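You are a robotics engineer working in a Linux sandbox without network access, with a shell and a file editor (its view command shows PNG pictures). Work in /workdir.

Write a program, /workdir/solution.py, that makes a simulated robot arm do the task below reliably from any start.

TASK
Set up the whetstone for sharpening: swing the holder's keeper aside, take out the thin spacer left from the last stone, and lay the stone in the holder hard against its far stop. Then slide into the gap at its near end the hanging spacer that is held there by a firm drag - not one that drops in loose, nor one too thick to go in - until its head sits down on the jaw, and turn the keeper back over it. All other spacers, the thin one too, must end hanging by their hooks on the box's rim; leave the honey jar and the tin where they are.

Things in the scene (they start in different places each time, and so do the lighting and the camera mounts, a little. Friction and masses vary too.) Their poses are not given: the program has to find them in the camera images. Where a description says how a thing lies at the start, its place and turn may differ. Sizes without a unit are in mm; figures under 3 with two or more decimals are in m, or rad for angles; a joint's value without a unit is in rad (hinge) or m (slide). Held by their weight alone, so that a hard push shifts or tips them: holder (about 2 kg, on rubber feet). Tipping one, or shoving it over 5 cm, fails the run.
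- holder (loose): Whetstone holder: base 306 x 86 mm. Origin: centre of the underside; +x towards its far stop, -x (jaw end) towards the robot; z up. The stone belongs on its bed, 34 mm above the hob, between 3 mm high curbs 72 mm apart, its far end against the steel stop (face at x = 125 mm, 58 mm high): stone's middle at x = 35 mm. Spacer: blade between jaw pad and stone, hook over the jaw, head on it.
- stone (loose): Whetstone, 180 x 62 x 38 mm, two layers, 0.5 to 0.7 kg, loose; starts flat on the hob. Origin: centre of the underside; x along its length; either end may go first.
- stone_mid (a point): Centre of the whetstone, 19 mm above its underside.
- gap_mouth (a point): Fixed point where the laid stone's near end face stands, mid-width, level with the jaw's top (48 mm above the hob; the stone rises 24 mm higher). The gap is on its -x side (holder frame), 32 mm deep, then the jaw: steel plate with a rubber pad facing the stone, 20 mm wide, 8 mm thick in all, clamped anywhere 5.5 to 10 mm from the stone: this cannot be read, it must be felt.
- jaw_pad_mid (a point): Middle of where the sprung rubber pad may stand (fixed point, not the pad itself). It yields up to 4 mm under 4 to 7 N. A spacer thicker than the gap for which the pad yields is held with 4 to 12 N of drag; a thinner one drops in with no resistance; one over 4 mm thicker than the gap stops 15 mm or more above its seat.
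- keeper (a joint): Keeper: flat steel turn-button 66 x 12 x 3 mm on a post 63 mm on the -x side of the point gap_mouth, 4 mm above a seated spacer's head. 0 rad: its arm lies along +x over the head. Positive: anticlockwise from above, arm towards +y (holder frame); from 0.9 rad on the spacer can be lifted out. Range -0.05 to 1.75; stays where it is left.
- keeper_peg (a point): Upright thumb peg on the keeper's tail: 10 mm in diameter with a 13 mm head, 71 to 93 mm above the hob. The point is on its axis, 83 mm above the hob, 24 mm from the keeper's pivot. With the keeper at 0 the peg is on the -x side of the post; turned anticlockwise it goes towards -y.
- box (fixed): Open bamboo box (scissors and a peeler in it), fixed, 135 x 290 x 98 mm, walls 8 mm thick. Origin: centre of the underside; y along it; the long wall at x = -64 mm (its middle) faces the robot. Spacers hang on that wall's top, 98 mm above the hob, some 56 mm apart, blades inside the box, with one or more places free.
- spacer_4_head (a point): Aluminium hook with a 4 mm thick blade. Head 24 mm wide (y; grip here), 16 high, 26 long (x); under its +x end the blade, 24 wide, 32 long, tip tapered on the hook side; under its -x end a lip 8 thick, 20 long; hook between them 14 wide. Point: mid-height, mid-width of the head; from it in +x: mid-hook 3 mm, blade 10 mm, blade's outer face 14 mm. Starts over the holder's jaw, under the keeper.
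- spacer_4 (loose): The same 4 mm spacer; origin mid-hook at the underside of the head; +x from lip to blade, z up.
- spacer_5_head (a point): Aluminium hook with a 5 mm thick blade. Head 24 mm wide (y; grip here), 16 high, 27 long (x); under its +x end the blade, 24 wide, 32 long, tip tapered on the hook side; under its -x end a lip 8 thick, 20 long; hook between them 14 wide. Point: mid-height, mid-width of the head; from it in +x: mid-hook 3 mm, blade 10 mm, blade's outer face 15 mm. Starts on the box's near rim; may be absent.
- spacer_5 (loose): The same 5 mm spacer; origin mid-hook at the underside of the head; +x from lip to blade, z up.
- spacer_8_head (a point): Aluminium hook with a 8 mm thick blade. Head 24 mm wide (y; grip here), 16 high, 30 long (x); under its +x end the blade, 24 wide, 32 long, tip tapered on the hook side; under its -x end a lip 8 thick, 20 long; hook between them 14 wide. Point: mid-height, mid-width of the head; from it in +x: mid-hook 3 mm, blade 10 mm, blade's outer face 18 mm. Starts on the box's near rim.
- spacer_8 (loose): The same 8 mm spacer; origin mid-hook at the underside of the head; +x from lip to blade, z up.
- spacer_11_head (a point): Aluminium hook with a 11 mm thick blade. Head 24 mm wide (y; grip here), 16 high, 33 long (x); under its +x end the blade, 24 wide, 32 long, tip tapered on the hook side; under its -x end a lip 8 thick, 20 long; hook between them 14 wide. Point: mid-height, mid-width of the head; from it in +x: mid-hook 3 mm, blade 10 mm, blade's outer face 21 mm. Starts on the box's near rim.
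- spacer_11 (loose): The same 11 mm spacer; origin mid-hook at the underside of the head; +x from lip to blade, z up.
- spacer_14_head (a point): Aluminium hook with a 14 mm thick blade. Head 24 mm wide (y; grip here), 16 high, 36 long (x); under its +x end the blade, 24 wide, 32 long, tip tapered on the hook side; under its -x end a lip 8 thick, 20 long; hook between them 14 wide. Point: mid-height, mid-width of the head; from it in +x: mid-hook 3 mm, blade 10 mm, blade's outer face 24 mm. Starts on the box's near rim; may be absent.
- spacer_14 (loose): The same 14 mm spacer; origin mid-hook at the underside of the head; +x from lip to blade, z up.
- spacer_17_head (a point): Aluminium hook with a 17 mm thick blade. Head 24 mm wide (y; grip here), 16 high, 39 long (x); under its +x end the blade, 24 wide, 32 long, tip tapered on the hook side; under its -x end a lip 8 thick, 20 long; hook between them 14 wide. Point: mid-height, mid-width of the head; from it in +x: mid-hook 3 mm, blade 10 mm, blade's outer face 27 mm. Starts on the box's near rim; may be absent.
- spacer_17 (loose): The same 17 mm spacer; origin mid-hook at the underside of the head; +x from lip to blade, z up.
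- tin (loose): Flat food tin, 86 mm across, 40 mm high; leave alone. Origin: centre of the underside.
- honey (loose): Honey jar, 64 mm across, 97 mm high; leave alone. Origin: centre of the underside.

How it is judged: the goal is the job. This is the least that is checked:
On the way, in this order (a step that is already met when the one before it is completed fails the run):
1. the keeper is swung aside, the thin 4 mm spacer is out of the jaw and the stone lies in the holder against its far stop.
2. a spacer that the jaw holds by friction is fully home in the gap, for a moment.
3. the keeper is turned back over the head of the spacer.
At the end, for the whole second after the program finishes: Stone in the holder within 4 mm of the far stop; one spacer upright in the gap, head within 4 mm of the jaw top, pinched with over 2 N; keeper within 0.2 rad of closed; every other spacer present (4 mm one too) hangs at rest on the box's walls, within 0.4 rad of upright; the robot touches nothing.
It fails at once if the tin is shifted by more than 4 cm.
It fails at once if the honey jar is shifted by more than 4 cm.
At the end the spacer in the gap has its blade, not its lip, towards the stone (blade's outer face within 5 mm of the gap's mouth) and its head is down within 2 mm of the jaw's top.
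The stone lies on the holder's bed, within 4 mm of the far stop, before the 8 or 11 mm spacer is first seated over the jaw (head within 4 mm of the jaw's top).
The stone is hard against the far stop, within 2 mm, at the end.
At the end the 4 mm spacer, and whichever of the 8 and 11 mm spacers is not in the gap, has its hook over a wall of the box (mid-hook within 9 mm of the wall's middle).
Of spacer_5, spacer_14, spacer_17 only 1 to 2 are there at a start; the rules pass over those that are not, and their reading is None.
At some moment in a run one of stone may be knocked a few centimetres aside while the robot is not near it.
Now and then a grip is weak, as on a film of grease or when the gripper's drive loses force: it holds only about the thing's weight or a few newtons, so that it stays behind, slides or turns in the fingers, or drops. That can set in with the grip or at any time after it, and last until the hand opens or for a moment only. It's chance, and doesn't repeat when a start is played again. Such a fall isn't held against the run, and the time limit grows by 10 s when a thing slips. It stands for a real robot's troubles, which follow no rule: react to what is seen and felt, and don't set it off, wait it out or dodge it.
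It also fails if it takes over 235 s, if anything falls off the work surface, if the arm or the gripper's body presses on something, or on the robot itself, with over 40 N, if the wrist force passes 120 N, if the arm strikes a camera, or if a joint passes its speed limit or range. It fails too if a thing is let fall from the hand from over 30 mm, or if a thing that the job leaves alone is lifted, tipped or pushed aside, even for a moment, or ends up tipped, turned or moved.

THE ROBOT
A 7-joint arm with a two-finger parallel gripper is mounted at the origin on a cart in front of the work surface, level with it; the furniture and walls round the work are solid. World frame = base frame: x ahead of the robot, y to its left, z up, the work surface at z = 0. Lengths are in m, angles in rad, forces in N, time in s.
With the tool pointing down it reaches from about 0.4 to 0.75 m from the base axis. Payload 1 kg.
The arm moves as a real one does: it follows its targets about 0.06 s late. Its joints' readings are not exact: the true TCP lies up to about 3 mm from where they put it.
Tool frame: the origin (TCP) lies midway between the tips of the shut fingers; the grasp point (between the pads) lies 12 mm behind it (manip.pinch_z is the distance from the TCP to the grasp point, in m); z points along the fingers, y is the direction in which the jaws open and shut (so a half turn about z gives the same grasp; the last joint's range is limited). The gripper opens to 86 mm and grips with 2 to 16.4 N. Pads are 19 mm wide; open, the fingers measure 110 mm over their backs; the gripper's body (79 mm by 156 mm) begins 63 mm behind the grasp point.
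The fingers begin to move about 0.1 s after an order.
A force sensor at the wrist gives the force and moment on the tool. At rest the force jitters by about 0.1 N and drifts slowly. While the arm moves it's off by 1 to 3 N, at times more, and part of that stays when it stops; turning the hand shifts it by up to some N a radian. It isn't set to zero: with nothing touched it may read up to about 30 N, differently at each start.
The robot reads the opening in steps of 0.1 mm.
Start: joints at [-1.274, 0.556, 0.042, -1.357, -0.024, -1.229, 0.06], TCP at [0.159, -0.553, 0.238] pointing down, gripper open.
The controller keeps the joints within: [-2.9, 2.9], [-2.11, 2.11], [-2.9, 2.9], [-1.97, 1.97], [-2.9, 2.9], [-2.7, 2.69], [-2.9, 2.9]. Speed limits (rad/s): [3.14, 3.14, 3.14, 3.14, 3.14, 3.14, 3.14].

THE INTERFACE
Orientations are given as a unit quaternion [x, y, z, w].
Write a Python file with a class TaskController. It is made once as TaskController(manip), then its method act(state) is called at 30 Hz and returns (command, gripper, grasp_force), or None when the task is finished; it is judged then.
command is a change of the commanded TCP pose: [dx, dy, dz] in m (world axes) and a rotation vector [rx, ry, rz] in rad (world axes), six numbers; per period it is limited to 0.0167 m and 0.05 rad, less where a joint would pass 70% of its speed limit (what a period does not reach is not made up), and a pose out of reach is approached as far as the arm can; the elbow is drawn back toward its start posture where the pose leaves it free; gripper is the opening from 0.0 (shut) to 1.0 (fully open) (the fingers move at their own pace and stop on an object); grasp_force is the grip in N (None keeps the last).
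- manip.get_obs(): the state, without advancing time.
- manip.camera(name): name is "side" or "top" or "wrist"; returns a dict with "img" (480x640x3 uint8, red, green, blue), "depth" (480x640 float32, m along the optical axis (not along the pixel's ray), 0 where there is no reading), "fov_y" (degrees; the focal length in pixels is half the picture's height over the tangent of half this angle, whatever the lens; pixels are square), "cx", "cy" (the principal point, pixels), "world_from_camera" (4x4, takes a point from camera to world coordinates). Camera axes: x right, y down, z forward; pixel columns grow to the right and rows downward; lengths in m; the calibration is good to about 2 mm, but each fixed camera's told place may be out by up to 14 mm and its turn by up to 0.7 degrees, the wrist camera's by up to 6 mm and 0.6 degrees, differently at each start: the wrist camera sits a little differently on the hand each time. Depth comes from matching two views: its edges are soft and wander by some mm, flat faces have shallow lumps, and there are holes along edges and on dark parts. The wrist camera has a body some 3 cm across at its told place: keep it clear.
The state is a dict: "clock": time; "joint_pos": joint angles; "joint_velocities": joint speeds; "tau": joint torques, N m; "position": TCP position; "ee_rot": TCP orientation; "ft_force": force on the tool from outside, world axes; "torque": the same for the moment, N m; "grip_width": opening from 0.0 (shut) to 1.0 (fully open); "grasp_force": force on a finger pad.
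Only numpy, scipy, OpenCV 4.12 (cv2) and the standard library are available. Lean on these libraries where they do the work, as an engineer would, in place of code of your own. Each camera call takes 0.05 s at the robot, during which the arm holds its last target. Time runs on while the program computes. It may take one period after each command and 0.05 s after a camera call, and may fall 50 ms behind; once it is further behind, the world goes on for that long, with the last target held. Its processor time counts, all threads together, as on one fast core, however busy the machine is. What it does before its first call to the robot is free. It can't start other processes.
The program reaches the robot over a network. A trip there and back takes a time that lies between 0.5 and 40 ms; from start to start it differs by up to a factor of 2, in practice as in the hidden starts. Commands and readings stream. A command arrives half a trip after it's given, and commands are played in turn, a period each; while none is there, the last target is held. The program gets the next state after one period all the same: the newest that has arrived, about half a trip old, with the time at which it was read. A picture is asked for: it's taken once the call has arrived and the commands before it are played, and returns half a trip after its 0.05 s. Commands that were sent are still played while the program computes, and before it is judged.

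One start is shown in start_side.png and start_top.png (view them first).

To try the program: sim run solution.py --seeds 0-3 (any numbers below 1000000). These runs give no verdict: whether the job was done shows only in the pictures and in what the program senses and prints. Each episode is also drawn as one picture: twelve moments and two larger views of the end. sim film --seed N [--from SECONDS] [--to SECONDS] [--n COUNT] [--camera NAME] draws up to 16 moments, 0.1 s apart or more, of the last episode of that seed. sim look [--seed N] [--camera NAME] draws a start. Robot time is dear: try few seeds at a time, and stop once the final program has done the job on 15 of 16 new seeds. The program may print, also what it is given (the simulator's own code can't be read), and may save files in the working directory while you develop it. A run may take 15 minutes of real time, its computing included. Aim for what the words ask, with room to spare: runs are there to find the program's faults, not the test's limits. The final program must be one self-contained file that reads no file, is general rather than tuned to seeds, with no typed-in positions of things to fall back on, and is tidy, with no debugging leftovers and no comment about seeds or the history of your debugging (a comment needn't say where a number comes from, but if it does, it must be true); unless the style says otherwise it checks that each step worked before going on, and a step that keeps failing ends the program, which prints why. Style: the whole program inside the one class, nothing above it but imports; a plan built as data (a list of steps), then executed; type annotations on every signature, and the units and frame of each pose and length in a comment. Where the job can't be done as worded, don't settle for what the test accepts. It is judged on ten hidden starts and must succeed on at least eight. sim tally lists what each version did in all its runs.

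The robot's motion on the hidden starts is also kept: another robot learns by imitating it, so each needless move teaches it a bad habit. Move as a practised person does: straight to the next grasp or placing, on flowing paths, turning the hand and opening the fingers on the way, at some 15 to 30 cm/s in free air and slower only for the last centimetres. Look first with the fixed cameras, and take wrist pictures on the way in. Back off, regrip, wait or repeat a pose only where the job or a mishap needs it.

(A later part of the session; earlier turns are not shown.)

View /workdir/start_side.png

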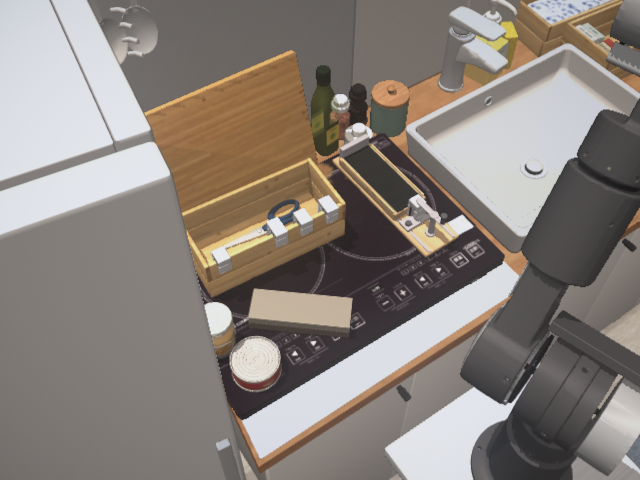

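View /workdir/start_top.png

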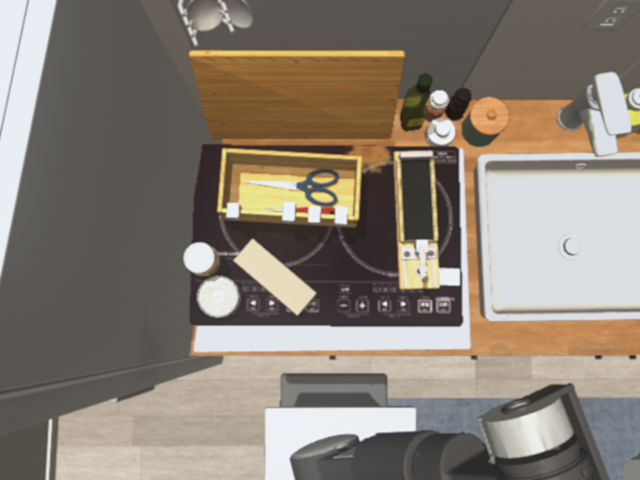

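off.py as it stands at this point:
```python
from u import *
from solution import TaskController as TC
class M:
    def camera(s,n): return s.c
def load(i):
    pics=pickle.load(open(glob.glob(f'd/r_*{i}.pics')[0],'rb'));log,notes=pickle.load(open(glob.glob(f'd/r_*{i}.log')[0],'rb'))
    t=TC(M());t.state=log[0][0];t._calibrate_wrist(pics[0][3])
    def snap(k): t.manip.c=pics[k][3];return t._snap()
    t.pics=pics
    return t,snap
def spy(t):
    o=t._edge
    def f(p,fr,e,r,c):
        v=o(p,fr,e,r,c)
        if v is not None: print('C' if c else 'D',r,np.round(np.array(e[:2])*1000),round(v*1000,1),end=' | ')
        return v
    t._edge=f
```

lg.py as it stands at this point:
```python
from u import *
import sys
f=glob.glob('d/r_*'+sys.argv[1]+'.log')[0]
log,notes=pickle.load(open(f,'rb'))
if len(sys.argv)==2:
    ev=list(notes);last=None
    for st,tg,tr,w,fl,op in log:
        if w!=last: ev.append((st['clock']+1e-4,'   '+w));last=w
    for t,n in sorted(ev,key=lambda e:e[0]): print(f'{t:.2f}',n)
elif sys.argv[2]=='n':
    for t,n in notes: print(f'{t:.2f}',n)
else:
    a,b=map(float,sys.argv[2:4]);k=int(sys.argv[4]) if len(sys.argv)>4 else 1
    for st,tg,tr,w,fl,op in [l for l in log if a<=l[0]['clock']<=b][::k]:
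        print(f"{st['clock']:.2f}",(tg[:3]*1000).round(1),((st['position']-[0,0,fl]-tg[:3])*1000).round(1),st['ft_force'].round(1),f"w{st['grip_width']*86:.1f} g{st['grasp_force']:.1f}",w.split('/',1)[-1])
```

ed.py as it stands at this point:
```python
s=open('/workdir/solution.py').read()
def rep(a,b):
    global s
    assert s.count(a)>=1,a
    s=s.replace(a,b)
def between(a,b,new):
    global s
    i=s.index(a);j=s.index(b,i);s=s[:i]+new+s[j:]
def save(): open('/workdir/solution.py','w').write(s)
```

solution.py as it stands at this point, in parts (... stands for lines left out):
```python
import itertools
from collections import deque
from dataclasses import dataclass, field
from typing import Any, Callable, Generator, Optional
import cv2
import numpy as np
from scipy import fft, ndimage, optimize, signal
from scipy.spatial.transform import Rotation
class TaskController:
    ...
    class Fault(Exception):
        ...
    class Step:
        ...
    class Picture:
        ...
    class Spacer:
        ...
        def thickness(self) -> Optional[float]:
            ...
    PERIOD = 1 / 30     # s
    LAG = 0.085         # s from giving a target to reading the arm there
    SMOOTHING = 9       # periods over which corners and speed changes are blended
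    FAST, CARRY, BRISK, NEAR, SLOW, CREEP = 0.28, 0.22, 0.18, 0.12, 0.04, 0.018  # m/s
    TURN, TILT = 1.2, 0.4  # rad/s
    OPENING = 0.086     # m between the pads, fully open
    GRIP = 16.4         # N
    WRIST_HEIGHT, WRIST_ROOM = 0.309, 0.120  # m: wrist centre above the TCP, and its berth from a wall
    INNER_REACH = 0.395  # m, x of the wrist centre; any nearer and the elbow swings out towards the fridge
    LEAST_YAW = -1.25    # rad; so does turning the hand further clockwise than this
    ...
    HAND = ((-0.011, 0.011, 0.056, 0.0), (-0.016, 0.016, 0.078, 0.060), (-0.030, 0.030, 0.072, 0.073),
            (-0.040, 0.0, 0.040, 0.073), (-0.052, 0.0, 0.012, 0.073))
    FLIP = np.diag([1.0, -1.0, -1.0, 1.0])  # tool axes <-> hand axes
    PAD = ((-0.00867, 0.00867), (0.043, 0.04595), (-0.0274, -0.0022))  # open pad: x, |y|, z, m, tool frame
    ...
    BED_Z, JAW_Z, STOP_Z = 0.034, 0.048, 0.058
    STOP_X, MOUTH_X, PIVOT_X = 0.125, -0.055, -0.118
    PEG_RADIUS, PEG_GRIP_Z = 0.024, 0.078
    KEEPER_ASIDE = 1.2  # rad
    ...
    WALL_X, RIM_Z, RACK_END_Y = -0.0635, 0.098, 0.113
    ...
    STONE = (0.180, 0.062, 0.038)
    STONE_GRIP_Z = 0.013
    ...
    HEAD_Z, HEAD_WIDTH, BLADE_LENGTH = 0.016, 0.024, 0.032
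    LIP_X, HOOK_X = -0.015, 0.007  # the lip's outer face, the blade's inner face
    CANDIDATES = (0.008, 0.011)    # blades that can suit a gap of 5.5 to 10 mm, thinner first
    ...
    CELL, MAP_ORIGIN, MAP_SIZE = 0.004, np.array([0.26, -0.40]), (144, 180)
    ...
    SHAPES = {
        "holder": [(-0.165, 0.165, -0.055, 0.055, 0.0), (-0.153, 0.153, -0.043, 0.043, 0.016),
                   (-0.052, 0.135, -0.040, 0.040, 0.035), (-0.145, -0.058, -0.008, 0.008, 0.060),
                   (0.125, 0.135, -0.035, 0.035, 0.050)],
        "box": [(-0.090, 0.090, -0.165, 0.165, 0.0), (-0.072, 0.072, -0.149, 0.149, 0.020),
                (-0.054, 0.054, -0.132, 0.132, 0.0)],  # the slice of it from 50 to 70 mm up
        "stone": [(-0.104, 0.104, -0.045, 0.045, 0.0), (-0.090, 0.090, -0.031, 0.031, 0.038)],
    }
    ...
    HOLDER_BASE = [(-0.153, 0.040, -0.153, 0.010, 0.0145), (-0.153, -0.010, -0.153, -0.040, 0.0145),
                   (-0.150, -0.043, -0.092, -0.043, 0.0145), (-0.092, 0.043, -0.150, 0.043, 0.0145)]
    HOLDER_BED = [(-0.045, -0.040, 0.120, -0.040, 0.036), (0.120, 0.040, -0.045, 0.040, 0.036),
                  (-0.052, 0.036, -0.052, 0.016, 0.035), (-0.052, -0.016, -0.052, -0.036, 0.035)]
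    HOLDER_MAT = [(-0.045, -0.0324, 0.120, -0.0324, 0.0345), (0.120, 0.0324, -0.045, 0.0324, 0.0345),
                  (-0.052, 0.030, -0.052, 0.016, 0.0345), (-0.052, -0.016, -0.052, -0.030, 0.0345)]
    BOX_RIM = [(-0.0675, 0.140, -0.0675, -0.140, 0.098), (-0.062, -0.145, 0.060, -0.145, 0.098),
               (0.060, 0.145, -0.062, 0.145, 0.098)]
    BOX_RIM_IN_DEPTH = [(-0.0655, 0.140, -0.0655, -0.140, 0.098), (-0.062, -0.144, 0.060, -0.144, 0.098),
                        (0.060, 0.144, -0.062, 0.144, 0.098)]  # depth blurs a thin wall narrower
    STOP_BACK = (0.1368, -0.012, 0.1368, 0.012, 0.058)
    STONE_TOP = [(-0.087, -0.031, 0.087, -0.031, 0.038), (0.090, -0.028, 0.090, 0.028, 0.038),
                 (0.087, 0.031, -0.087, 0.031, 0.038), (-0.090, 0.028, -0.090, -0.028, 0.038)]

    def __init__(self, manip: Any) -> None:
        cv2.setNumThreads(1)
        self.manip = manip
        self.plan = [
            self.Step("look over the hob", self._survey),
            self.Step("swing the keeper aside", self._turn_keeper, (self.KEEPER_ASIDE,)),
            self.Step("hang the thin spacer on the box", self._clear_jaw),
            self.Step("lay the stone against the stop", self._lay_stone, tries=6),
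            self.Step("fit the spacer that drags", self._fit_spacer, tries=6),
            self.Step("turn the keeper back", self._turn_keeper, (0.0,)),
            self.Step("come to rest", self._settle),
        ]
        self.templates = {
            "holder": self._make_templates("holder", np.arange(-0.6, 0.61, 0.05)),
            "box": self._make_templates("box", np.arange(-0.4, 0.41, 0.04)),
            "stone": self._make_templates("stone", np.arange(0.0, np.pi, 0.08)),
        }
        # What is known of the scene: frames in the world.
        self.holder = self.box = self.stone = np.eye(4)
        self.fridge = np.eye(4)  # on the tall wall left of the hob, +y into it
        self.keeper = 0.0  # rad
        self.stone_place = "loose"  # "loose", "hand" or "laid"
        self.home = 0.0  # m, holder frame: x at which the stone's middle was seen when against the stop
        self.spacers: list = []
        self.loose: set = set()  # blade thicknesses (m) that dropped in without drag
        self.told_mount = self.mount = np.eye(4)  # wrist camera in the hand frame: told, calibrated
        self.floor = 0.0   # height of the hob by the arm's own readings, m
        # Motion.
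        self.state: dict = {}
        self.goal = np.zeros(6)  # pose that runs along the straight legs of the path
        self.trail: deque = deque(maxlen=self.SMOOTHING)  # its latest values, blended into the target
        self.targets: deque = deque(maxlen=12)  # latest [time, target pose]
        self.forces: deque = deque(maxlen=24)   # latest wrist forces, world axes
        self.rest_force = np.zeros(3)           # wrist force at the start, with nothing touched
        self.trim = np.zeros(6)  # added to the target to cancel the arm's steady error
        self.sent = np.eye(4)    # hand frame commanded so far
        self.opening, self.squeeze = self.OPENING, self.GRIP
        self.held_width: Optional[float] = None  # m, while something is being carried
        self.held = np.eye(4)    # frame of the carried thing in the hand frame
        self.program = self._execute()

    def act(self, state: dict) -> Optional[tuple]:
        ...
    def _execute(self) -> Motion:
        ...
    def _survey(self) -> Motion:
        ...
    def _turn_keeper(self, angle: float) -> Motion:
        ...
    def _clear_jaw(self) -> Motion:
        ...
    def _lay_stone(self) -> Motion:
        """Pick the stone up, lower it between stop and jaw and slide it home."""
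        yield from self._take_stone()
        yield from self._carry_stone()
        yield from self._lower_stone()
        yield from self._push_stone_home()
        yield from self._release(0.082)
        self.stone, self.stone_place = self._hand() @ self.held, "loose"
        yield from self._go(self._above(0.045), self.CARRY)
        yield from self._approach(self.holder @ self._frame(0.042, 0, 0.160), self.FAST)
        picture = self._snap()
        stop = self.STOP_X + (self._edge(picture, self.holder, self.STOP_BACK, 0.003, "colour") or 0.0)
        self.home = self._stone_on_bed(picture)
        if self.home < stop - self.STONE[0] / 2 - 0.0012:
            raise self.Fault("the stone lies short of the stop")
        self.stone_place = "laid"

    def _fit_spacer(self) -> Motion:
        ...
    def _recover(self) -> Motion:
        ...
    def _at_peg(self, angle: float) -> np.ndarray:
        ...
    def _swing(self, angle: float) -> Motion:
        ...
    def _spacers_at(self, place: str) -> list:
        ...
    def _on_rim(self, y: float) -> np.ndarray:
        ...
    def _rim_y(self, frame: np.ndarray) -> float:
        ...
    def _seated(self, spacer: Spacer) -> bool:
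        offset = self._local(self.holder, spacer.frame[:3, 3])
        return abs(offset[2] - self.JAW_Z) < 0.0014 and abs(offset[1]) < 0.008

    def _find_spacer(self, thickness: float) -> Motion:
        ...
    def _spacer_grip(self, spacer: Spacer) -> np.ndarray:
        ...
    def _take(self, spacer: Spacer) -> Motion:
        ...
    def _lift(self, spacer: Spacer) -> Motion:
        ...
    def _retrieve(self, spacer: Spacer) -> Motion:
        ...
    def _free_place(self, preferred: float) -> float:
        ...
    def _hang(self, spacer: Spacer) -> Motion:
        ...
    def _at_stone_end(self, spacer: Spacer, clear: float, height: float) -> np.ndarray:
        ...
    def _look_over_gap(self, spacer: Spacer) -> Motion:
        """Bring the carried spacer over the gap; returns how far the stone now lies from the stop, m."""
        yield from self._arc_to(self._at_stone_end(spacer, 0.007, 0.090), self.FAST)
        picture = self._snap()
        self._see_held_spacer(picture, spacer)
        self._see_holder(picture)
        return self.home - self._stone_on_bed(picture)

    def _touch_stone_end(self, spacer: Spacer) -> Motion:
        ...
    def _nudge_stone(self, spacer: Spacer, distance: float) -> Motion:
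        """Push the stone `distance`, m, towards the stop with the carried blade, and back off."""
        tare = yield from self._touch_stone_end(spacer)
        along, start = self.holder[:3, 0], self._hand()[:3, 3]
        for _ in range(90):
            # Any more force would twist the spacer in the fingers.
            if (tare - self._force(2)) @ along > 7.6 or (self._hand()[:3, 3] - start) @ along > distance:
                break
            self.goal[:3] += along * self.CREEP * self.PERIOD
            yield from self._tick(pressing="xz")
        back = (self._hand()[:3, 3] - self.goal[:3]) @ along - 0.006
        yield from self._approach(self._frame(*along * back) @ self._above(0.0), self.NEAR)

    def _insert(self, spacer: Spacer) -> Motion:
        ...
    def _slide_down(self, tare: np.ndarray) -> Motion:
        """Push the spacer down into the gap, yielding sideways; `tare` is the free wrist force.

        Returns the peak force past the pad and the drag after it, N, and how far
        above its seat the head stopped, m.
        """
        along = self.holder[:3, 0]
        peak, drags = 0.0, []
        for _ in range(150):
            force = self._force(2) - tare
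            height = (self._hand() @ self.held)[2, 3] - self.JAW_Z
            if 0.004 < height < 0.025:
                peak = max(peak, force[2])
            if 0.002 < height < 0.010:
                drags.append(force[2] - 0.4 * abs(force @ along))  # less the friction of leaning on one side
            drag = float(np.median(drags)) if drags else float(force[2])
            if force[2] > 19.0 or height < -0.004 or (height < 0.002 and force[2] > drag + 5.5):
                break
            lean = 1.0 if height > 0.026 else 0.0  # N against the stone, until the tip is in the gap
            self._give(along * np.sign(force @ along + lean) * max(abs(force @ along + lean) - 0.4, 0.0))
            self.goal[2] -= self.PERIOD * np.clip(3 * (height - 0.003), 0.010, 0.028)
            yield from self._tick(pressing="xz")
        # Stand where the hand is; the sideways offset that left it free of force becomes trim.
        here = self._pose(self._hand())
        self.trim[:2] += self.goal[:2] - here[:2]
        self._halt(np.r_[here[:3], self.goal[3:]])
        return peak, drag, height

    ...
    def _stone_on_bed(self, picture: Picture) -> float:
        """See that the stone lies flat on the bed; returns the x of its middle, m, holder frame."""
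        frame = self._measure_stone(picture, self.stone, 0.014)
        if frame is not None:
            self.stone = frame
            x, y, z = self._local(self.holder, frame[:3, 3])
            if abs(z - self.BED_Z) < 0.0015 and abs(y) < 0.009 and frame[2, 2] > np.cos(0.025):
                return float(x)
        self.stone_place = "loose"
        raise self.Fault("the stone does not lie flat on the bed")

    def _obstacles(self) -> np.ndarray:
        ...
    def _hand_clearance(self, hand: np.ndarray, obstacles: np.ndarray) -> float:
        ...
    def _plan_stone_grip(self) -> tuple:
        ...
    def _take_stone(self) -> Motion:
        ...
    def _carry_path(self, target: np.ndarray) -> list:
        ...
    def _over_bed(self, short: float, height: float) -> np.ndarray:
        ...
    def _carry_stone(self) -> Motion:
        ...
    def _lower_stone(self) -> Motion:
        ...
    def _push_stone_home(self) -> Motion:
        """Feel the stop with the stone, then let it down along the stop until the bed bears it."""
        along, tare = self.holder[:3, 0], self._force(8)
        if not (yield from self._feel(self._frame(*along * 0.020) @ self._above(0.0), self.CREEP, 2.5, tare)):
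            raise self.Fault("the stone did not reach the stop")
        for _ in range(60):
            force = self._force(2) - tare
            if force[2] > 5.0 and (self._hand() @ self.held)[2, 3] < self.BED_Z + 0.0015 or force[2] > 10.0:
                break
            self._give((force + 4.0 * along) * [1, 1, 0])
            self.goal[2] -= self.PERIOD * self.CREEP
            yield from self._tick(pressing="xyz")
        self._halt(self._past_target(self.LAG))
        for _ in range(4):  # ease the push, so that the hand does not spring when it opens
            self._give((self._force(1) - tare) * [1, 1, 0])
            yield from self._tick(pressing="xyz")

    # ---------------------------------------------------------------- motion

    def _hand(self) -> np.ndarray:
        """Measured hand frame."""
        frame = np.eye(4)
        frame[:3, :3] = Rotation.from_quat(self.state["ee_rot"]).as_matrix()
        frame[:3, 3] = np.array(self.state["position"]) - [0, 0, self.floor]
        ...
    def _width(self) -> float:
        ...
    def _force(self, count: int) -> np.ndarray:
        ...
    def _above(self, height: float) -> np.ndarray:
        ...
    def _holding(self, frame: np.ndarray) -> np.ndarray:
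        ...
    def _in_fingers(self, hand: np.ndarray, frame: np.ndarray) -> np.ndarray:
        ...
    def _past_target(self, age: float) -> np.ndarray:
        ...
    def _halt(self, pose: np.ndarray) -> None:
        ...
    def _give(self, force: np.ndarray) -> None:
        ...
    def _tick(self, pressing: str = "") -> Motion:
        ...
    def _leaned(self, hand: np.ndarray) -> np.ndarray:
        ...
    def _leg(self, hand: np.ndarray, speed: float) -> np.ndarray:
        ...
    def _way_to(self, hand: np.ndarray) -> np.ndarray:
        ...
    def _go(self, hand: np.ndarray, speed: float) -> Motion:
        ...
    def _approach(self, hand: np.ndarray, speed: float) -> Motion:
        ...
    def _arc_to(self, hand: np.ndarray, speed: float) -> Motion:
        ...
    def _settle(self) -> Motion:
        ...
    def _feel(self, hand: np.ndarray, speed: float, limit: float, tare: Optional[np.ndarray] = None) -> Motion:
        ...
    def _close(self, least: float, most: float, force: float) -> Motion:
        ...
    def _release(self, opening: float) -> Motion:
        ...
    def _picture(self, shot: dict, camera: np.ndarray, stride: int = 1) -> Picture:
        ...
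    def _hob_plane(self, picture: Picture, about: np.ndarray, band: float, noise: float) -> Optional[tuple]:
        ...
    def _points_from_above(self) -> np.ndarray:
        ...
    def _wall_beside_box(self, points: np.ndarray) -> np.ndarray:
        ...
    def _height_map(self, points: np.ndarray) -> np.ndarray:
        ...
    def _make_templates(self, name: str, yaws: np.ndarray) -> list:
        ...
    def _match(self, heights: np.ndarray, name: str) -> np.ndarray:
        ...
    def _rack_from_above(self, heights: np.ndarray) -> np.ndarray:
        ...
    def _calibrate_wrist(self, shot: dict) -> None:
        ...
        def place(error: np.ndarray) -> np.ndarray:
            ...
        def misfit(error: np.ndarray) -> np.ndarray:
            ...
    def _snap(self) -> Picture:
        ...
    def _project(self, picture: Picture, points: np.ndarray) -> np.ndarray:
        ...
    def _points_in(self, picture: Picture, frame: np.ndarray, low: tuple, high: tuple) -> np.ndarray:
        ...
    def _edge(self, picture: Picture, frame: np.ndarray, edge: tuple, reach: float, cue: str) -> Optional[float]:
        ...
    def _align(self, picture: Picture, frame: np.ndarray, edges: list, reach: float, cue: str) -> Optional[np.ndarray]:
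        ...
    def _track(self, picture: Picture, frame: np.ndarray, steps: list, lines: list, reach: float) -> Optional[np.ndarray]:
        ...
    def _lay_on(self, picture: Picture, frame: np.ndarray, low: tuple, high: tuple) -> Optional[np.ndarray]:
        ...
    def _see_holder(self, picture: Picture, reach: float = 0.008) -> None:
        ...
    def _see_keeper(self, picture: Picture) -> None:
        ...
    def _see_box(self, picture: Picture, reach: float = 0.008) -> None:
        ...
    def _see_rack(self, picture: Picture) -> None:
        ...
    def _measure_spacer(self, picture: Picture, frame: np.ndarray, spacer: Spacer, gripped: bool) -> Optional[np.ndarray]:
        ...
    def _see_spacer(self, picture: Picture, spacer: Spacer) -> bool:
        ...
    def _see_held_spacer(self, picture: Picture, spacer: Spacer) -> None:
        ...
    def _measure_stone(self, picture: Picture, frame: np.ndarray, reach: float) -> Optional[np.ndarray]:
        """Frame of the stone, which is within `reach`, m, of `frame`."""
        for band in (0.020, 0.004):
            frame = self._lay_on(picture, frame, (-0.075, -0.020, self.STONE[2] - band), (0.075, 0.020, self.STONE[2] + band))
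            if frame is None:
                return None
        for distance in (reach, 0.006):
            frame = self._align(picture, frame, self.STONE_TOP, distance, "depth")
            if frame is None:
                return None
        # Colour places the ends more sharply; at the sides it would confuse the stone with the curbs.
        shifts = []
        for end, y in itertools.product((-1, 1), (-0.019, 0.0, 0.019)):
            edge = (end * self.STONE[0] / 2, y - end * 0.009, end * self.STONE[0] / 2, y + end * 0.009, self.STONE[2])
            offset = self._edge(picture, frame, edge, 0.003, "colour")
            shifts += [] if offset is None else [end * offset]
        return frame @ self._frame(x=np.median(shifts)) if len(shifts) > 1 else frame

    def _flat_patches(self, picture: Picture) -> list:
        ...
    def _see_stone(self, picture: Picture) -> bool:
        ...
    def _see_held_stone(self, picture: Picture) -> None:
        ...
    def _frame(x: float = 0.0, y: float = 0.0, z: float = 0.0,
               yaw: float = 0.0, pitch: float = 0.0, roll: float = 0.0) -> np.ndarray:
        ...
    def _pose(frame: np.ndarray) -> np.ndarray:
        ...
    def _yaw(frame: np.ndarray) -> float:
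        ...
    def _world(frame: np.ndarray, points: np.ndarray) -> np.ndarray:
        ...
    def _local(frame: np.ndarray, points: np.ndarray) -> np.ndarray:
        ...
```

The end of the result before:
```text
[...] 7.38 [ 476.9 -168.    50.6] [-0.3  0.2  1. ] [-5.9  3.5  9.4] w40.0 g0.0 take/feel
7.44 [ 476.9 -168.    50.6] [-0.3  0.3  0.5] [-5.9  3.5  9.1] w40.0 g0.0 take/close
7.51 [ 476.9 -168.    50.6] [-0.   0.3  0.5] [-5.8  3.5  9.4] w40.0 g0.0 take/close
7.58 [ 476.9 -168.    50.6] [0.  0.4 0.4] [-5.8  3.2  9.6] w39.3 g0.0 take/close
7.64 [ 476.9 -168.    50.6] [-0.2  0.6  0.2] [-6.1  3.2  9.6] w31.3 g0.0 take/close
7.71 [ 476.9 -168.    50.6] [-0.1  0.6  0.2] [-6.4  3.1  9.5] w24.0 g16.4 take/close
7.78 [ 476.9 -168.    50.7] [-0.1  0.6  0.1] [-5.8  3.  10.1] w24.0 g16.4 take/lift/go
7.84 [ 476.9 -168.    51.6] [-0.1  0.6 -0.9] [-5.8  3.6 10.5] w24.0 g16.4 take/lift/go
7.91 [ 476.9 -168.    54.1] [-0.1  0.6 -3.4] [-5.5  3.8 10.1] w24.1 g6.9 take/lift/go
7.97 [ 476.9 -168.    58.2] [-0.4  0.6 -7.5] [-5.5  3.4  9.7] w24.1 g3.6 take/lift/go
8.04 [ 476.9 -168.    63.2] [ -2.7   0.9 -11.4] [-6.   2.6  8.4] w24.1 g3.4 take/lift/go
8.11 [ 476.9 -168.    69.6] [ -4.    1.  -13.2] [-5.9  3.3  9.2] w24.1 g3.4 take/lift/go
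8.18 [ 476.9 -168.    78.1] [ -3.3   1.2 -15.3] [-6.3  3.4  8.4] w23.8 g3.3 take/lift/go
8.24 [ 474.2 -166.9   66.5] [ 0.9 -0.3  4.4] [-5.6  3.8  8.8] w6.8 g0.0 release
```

```bash
cd /workdir && python3 - <<'E'
from off import *
for f in sorted(glob.glob('d/r_*.log')+glob.glob('old/r_*.log')):
    log,notes=pickle.load(open(f,'rb'));print(f,[n[1][16:52] for n in notes if '_see_spacer jaw' in n[1] and n[0]>15])
    last=0
    for l in log:
        s=l[0];g=s['grasp_force']
        if l[5]==0 and 'close' not in l[3] and 'swing' not in l[3]:
            if abs(g-last)>1 and last: print('   ',round(s['clock'],2),round(g,1),round(s['grip_width']*86,1),l[3])
            last=g if abs(g-last)>1 else last
        else: last=0
t,snap=load(3845)
ks=[k for k,p in enumerate(t.pics) if 36<p[1]<39.5 or 44<p[1]<44.5];t.held_width=.024;o=[]
for k in ks:
    pic=snap(k);P=t._points_in(pic,pic.hand,(-.04,-.006,-.0),(.04,.006,.03))
    print([(round(x*1000),float(round(np.median(P[abs(P[:,0]-x)<.001,2])*1000,1))) for x in np.arange(-.026,.026,.002) if (abs(P[:,0]-x)<.001).sum()>3])
    o.append(cv2.resize(pic.image[220:480,200:440,::-1],None,fx=2,fy=2))
cv2.imwrite('o.png',np.hstack(o))
E
```

View /workdir/o.png

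```text
d/r_14904_3908.log ['[-0.0701  0.0006  0.0482 -0.001   0.']
d/r_17312_3848.log ['[-0.0693  0.0003  0.0486 -0.0004 -0.']
    9.2 15.2 24.0 clear_jaw/hang/arc_to/go
d/r_28525_3845.log ['[-0.0717 -0.0008  0.0483 -0.0011  0.']
    35.02 13.2 24.0 fit_spacer/take/lift/go
    35.06 11.3 24.0 fit_spacer/take/lift/go
    35.26 16.4 24.0 fit_spacer/take/lift/go
d/r_33695_3847.log ['[-0.0708 -0.0013  0.0497  0.0007 -0.', '[-0.0698 -0.0008  0.0495  0.0007 -0.', '[-0.071  -0.0029  0.0489  0.0018 -0.']
d/r_44852_3897.log ['[-0.0714 -0.0003  0.0493 -0.0009  0.']
d/r_56204_3850.log ['[-0.0689  0.0011  0.0483 -0.0011  0.']
    7.91 6.9 24.1 clear_jaw/take/lift/go
    7.94 4.0 24.1 clear_jaw/take/lift/go
    11.28 16.5 24.0 clear_jaw/take/lift/go
    11.32 9.0 24.1 clear_jaw/take/lift/go
    11.35 7.8 24.1 clear_jaw/hang/arc_to/go
    13.22 16.4 24.0 clear_jaw/hang/feel
old/r_10124_3616.log ['[-0.0716 -0.0009  0.0482 -0.0026 -0.']
old/r_25300_3614.log ['[-0.0683 -0.0006  0.0486 -0.0007 -0.']
old/r_28525_3610.log []
    24.43 15.1 24.0 fit_spacer/take/lift/go
    27.99 16.4 24.0 fit_spacer/insert/press_stone_end/feel
old/r_33695_3661.log ['[-0.0711 -0.0027  0.0486 -0.0062  0.']
    7.62 12.3 24.0 clear_jaw/take/lift/go
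    7.65 4.5 24.1 clear_jaw/take/lift/go
    7.68 3.3 24.1 clear_jaw/take/lift/go
    7.78 16.4 24.0 clear_jaw/take/lift/go
old/r_6508_3653.log ['[-0.0688  0.0001  0.0486 -0.0007 -0.']
    7.79 5.2 24.1 clear_jaw/take/lift/go
    7.83 2.7 24.1 clear_jaw/take/lift/go
old/r_80894_3613.log ['[-0.0724 -0.0003  0.0484  0.0011  0.']
[(-22, 1.6), (-20, 3.0), (-18, 6.0), (-16, 8.5), (-14, 9.6), (-12, 9.9), (-10, 10.2), (-8, 10.4), (-6, 10.7), (-4, 10.8), (-2, 11.0), (0, 11.2), (2, 11.6), (4, 11.8), (6, 12.0), (8, 12.2), (10, 12.4), (12, 12.7), (14, 11.2), (16, 4.9)]
[(-22, 1.5), (-20, 3.7), (-18, 6.3), (-16, 8.7), (-14, 9.6), (-12, 9.9), (-10, 10.1), (-8, 10.4), (-6, 10.6), (-4, 10.9), (-2, 11.1), (0, 11.4), (2, 11.7), (4, 12.0), (6, 12.2), (8, 12.5), (10, 12.8), (12, 12.9), (14, 11.9), (16, 5.6)]
[(-26, 4.7), (-24, 6.9), (-22, 9.2), (-20, 11.8), (-18, 13.6), (-16, 14.1), (-14, 14.1), (-12, 14.1), (-10, 14.0), (-8, 13.9), (-6, 13.9), (-4, 13.8), (-2, 13.9), (0, 13.8), (2, 13.9), (4, 13.9), (6, 13.9), (8, 13.9), (10, 13.8), (12, 9.3), (14, 7.1)]
```

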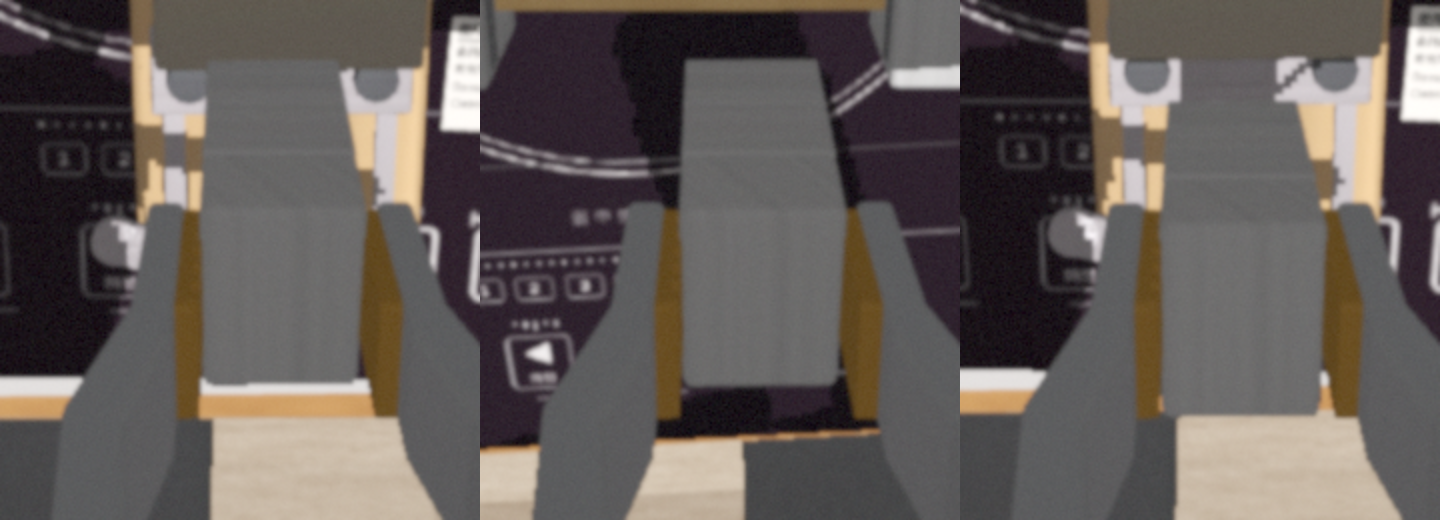

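```bash
cd /workdir && python3 lg.py 3897 27.6 29.6 2 | cut -c1-120; python3 - <<'E'
from ed import *
between("    STONE_TOP = ","    def __init__",'''    STONE_SIDES = [(-0.087, -0.031, 0.087, -0.031, 0.038), (0.087, 0.031, -0.087, 0.031, 0.038)]
    STONE_ENDS = [(end * 0.090, y - end * 0.006, end * 0.090, y + end * 0.006, 0.038)
                  for end in (-1, 1) for y in (-0.022, -0.007, 0.007, 0.022)]

''')
rep("self._align(picture, frame, self.STONE_TOP, distance","self._align(picture, frame, self.STONE_SIDES + self.STONE_ENDS, distance")
between("        # Colour places the ends more sharply","        return frame @ self._frame(x=np.median(shifts))",'''        if all(self._edge(picture, frame, edge, 0.006, "depth") is None for edge in self.STONE_ENDS):
            return None
        # Colour places the ends more sharply; at the sides it would confuse the stone with the curbs.
        offsets = [(np.sign(edge[0]), self._edge(picture, frame, edge, 0.003, "colour")) for edge in self.STONE_ENDS]
        shifts = [end * offset for end, offset in offsets if offset is not None]
''')
rep("self._measure_stone(picture, self.stone, 0.014)","self._measure_stone(picture, self.stone, 0.016)")
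rep("self._at_stone_end(spacer, 0.007, 0.090)","self._at_stone_end(spacer, 0.013, 0.094)")
rep("""            yield from self._tick(pressing="xz")
        # Stand where""","""            yield from self._tick(pressing="xz" if abs(force @ across) < 1.5 else "xyz")
        # Stand where""")
rep("""        along = self.holder[:3, 0]
        peak, drags""","""        along, across = self.holder[:3, :2].T
        peak, drags""")
between("        self._halt(self._past_target(self.LAG))\n        for _ in range(4)","    # ---------------------------------------------------------------- motion","""        self._halt(self._past_target(self.PERIOD))

""")
rep("(force + 4.0 * along)","(force + 3.5 * along)")
rep("abs(offset[1]) < 0.008","abs(offset[1]) < 0.0045")
save()
E
cat > t5.py <<'E'
from off import *
for f in sorted(glob.glob('d/r_*.log')+glob.glob('old/r_*.log')):
    pics=pickle.load(open(f[:-3]+'pics','rb'));log,notes=pickle.load(open(f,'rb'))
    t=TC(type('M',(),{'camera':lambda s,n:s.c})());t.state=log[0][0];t._calibrate_wrist(pics[0][3]);t.manip.c=pics[2][3];p=t._snap();t.mount=np.linalg.inv(p.hand)@p.camera
    o=[];prev=None
    for tt,n in notes:
        if n.startswith('_stone_on_bed'):
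            S=t._frame(*map(float,n[n.index('[')+1:n.index(']')].split()));k=[p for p in pics if abs(p[1]-tt)<.001]
            if not k: continue
            l=min(log,key=lambda l:abs(l[0]['clock']-tt));t.floor=l[4];t.held_width=.024 if l[0]['grip_width']<.35 else None;t.manip.c=k[0][3]
            g=t._measure_stone(t._snap(),S if prev is None else prev,.016);prev=S
            o.append(None if g is None else float(round(t._pose(np.linalg.inv(S)@g)[0]*1000,1)))
    print(f,o)
E
python3 t5.py
```

```text
27.62 [ 484.8 -185.2   71.5] [ 2.5 -0.   4.5] [-4.8  5.  -1. ] w24.5 g16.1 insert/slide_down
27.69 [ 485.  -185.2   69.7] [ 2.6 -0.4  4.4] [-4.3  5.3 -0.5] w24.5 g16.1 insert/slide_down
27.76 [ 485.3 -185.2   67.8] [ 2.5 -0.6  5.1] [-4.1  5.9  3.8] w24.5 g16.2 insert/slide_down
27.82 [ 485.5 -185.2   65.9] [ 2.3 -0.8  5.4] [-4.2  5.3  5.1] w24.5 g16.2 insert/slide_down
27.89 [ 485.6 -185.3   64.1] [ 2.3 -1.1  5.4] [-4.4  5.1  5.5] w24.5 g16.2 insert/slide_down
27.96 [ 485.6 -185.3   62.2] [ 2.5 -1.3  5.7] [-5.   5.3  6.4] w24.5 g16.2 insert/slide_down
28.02 [ 485.6 -185.3   60.3] [ 2.6 -1.6  6.1] [-5.5  5.5  6.8] w24.5 g16.2 insert/slide_down
28.09 [ 485.5 -185.2   58.5] [ 2.7 -1.7  6.1] [-5.5  4.3  4.7] w24.5 g16.2 insert/slide_down
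28.16 [ 485.5 -185.2   56.6] [ 2.7 -1.7  5.7] [-5.1  4.3  3.8] w24.5 g16.2 insert/slide_down
28.23 [ 485.5 -185.2   54.8] [ 2.7 -1.6  5.6] [-4.5  4.5  3.7] w24.5 g16.3 insert/slide_down
28.29 [ 485.8 -185.3   53.3] [ 2.4 -1.4  5.2] [-3.8  4.1  3. ] w24.5 g16.3 insert/slide_down
28.36 [ 486.5 -185.3   52. ] [ 1.6 -1.2  4.5] [-3.2  3.8  2.5] w24.5 g16.3 insert/slide_down
28.43 [ 487.3 -185.4   51. ] [ 0.8 -0.8  3.7] [-2.9  4.1  3.1] w24.5 g16.3 insert/slide_down
28.49 [ 488.5 -185.5   50.2] [-0.4 -0.1  2.8] [-2.4  3.   4.2] w24.5 g16.3 insert/slide_down
28.56 [ 488.2 -185.6   52.7] [0. 0. 0.] [-3.4  3.5  9.7] w24.5 g16.3 insert/release
28.62 [ 488.2 -185.6   52.7] [ 0.1 -0.1 -0.3] [-3.9  3.2 11.2] w24.5 g16.4 insert/release
28.69 [ 488.2 -185.6   52.7] [-0.  -0.1 -0.4] [-2.6  2.1  1.9] w25.2 g1.4 insert/release
28.76 [ 488.2 -185.6   52.9] [-5.1  3.5 -3.6] [-5.9  5.9 -2.5] w33.2 g0.0 insert/approach/go
28.82 [ 488.2 -185.6   55.1] [-2.9  4.3 -4.8] [-4.   5.  -1.3] w38.3 g0.0 insert/approach/go
28.89 [ 488.2 -185.6   60.9] [ -2.7   3.8 -10.1] [-5.5  5.1 -1.1] w39.6 g0.0 insert/approach/go
28.96 [ 488.2 -185.6   70.3] [ -4.2   3.9 -18.6] [-5.7  4.9 -3. ] w39.9 g0.0 insert/approach/go
29.02 [ 488.2 -185.6   81.7] [ -1.6   3.9 -21.1] [-5.6  5.1 -2.7] w40.0 g0.0 insert/approach/go
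29.09 [ 488.2 -185.6   93. ] [  2.1   2.7 -19.6] [-5.   4.5 -1.6] w40.0 g0.0 insert/approach
29.16 [ 488.2 -185.6  102.4] [  3.2   1.6 -15.8] [-5.3  4.9 -1.2] w40.0 g0.0 insert/approach
29.23 [ 488.2 -185.6  108.2] [  3.7   1.8 -10.4] [-5.5  4.6 -0.9] w40.0 g0.0 insert/approach
29.36 [ 487.5 -185.8  110.5] [ 5.5  0.5 -0.1] [-4.7  4.7 -0.2] w40.0 g0.0 approach/go
29.43 [ 484.8 -186.6  111.1] [ 6.1  1.2 -1.4] [-4.9  4.7 -2.8] w40.0 g0.0 approach/go
29.49 [ 479.5 -188.1  111.7] [10.5  2.5 -0.3] [-5.   5.6 -1.7] w36.8 g0.0 approach/go
29.56 [ 472.2 -190.2  112.6] [16.3  2.2  1.7] [-3.7  5.3 -1.2] w34.7 g0.0 approach/go
d/r_14904_3908.log [-0.7, 0.2, -0.0]
d/r_17312_3848.log [-0.0, -0.0]
d/r_28525_3845.log [0.0, -0.0, -7.3, -0.1, -0.1]
d/r_33695_3847.log [1.8, 1.4, 0.5, -0.1]
d/r_44852_3897.log [0.5, -0.0]
d/r_56204_3850.log [-0.0, 0.1]
old/r_10124_3616.log [-0.0, -0.2, -0.1]
old/r_25300_3614.log [0.2, 1.1]
old/r_28525_3610.log [0.0, 0.8, -0.0]
old/r_33695_3661.log [-0.0, 0.7, 0.6, 0.2, 0.9, -0.2, 0.3]
old/r_6508_3653.log [-0.2, -0.5]
old/r_80894_3613.log [0.1, -0.3, 0.2, -0.1]
```

```bash
cd /workdir && python3 - <<'E'
s=open('t5.py').read()
s=s.replace("g=t._measure_stone(t._snap(),S if prev is None else prev,.016);prev=S","pic=t._snap();g=t._measure_stone(pic,S if prev is None else prev,.016);prev=S\n            H=[n for x,n in notes if n.startswith('_see_holder') and x<=tt][-1];H=t._frame(*map(float,H[H.index('[')+1:H.index(']')].split()));x0=t._local(H,g[:3,3])[0]\n            for c in('colour','depth'): print('   ',c[0],t.held_width and 'I' or 'L',' '.join('  -- ' if v is None else '%5.1f'%((x0+np.sign(e[0])*v)*1000) for e in t.STONE_ENDS for v in[t._edge(pic,g,e,.004,c)]),end='')\n            print('  stop',t._edge(pic,H,t.STOP_BACK,.003,'colour'))")
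open('t5.py','w').write(s)
E
python3 t5.py
```

```text
    c L  33.2  33.1  33.2  33.0  35.0  34.9  34.7  34.6    d L  35.5  35.4  36.2  35.7  32.1  32.0  32.6  32.0  stop -0.0004212141383611658
    c I  31.1  31.1  31.4  30.6   --    --    --    --     d I  34.5  34.9  34.5  34.4   --    --    --    --   stop None
    c I  31.8  31.8  31.7  31.9   --    --    --    --     d I  36.0  36.4  36.4  35.8   --    --    --    --   stop None
d/r_14904_3908.log [-0.7, 0.2, -0.0]
    c L  36.1  36.1  36.1  36.8  36.6  36.7  36.6  36.6    d L  37.6  38.0  37.4  37.8  35.5  35.8  35.9  35.9  stop 0.0005718408311301756
    c I   --   32.9  33.0  32.5   --    --    --    --     d I  37.9  36.4  37.4  37.5   --    --    --    --   stop None
d/r_17312_3848.log [-0.0, -0.0]
    c L  36.4  36.5   --   34.2  34.5  36.0  36.0  36.1    d L  38.4  38.5  38.4  38.2  35.1  34.9  35.3  35.3  stop 0.0006070001410948546
    c I  35.6  35.6  35.6  36.0   --    --    --    --     d I  37.4  36.9  37.3  37.0   --    --    --    --   stop None
    c I  28.3   --    --   28.4   --    --    --    --     d I  29.6   --    --    --    --    --    --    --   stop None
    c I  27.2  28.3  28.1  27.8   --    --    --    --     d I  29.6  28.8  29.0  29.4   --    --    --    --   stop None
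    c I  35.7  35.5  35.5  35.8   --    --    --    --     d I  36.5  36.9  36.3  37.0   --    --    --    --   stop None
d/r_28525_3845.log [0.0, -0.0, -7.3, -0.1, -0.1]
    c L   --   32.3  32.3  32.7  35.4  35.3  35.3  35.1    d L  36.1  35.6  36.5  35.9  32.7  32.5  32.5  32.5  stop -0.0002510554935455695
    c L  31.2  32.2  32.6  32.3  35.4  35.3  35.1  34.9    d L  36.5  35.0  36.3  35.4  32.8  32.4  32.6  32.6  stop -0.0003083570851019424
    c I  34.1  29.7  30.5  30.0   --    --    --    --     d I  35.3  35.5  35.5  35.2   --    --    --    --   stop None
    c I  34.2  33.5  31.1  31.3   --    --    --    --     d I  35.9  35.6  35.2  35.7   --    --    --    --   stop None
d/r_33695_3847.log [1.8, 1.4, 0.5, -0.1]
    c L   --   34.7   --   34.4  35.9  35.7  35.9  35.6    d L  37.0  37.6  36.9  37.7  34.3  34.1  34.3  34.1  stop -0.0002632265661018644
    c I  31.8  32.6  32.6  31.5   --    --    --    --     d I  36.5  35.3  36.7  36.2   --    --    --    --   stop None
d/r_44852_3897.log [0.5, -0.0]
    c L  35.3  35.4  35.5  35.6  34.3  34.3  34.3  34.3    d L  36.9  37.4  37.2  37.6  34.0  34.3  34.2  34.1  stop 0.000256480938960215
    c I  34.8  31.5  31.6   --    --    --    --    --     d I  35.2  35.6  35.6  36.2   --    --    --    --   stop None
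d/r_56204_3850.log [-0.0, 0.1]
    c L  36.0  37.8  37.2  35.9  36.5  36.5  36.4  36.4    d L  37.9  37.2  37.9  37.9  35.7  35.5  35.5  35.7  stop 0.00035672450212173996
    c I  36.1  35.9  35.9  32.9   --    --    --    --     d I  37.6  37.8  37.4  37.3   --    --    --    --   stop None
    c I  36.1  36.0  35.9  32.3   --    --    --    --     d I  37.9  37.4  37.5  38.0   --    --    --    --   stop None
old/r_10124_3616.log [-0.0, -0.2, -0.1]
    c L  36.0  36.4  36.2  36.1  36.6  36.4  36.5  36.0    d L  37.2  37.2  37.6  37.3  34.8  35.7  35.1  35.5  stop 0.00029104798677701747
    c I  34.2  34.2  34.2  36.2   --    --    --    --     d I  37.4  36.6  37.1  37.8   --    --    --    --   stop None
old/r_25300_3614.log [0.2, 1.1]
    c L  36.4  36.5   --   34.2  34.5  36.0  36.0  36.1    d L  38.4  38.5  38.4  38.2  35.1  34.9  35.3  35.3  stop 0.0006070001410948546
    c I  33.3  35.7  35.8  34.0   --    --    --    --     d I  37.0  36.9  36.4  36.9   --    --    --    --   stop None
    c I   --   35.8  35.8   --    --    --    --    --     d I  37.0  36.8  36.4  37.3   --    --    --    --   stop None
old/r_28525_3610.log [0.0, 0.8, -0.0]
    c L   --   33.0  33.3  33.7  35.9  35.7  35.6  35.5    d L  37.4  36.2  37.0  36.5  33.4  33.2  33.3  33.2  stop -8.85864190458291e-05
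    c I  33.9  34.2  31.0  35.3   --    --    --    --     d I  36.0  36.0  35.0  36.3   --    --    --    --   stop None
    c I  34.4  31.5  30.8  34.5   --    --    --    --     d I  35.7  35.5  36.3  35.7   --    --    --    --   stop None
    c I  34.4  33.9  31.3  31.6   --    --    --    --     d I  35.7  35.7  35.6  35.5   --    --    --    --   stop None
    c L  34.0  33.2  33.3  33.4  36.0  35.9  35.7  35.7    d L  36.8  35.8  37.6  37.1  33.0  33.2  33.2  33.5  stop 5.511300260539373e-05
    c I  34.1  32.7  30.8  30.4   --    --    --    --     d I  35.6  36.0  34.9  35.7   --    --    --    --   stop None
    c I  34.3  33.8  31.3  31.3   --    --    --    --     d I  35.8  35.1  35.0  35.7   --    --    --    --   stop None
old/r_33695_3661.log [-0.0, 0.7, 0.6, 0.2, 0.9, -0.2, 0.3]
    c L  36.2  36.2  36.1  35.7  35.7  35.7  35.7  35.8    d L  38.0  36.3  36.9  37.3  35.1  35.5  35.5  35.7  stop 0.0011441265923380845
    c I  36.5  35.7  35.6  36.7   --    --    --    --     d I  38.1  36.2  36.4  37.5   --    --    --    --   stop None
old/r_6508_3653.log [-0.2, -0.5]
    c L  36.6  36.7  36.6  36.4  36.3  36.3  36.2  36.2    d L  38.6  38.2  38.3  37.4  35.0  35.1  35.2  35.2  stop 0.0004300439779889045
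    c I   --   35.7  35.5  36.1   --    --    --    --     d I  37.7  36.3  37.3  37.5   --    --    --    --   stop None
    c I  28.6  28.4  28.2  28.3   --    --    --    --     d I  29.9  29.1  29.2  29.9   --    --    --    --   stop None
    c I  35.9  35.2  35.3  35.7   --    --    --    --     d I  37.1  35.7  36.8  36.7   --    --    --    --   stop None
old/r_80894_3613.log [0.1, -0.3, 0.2, -0.1]
```

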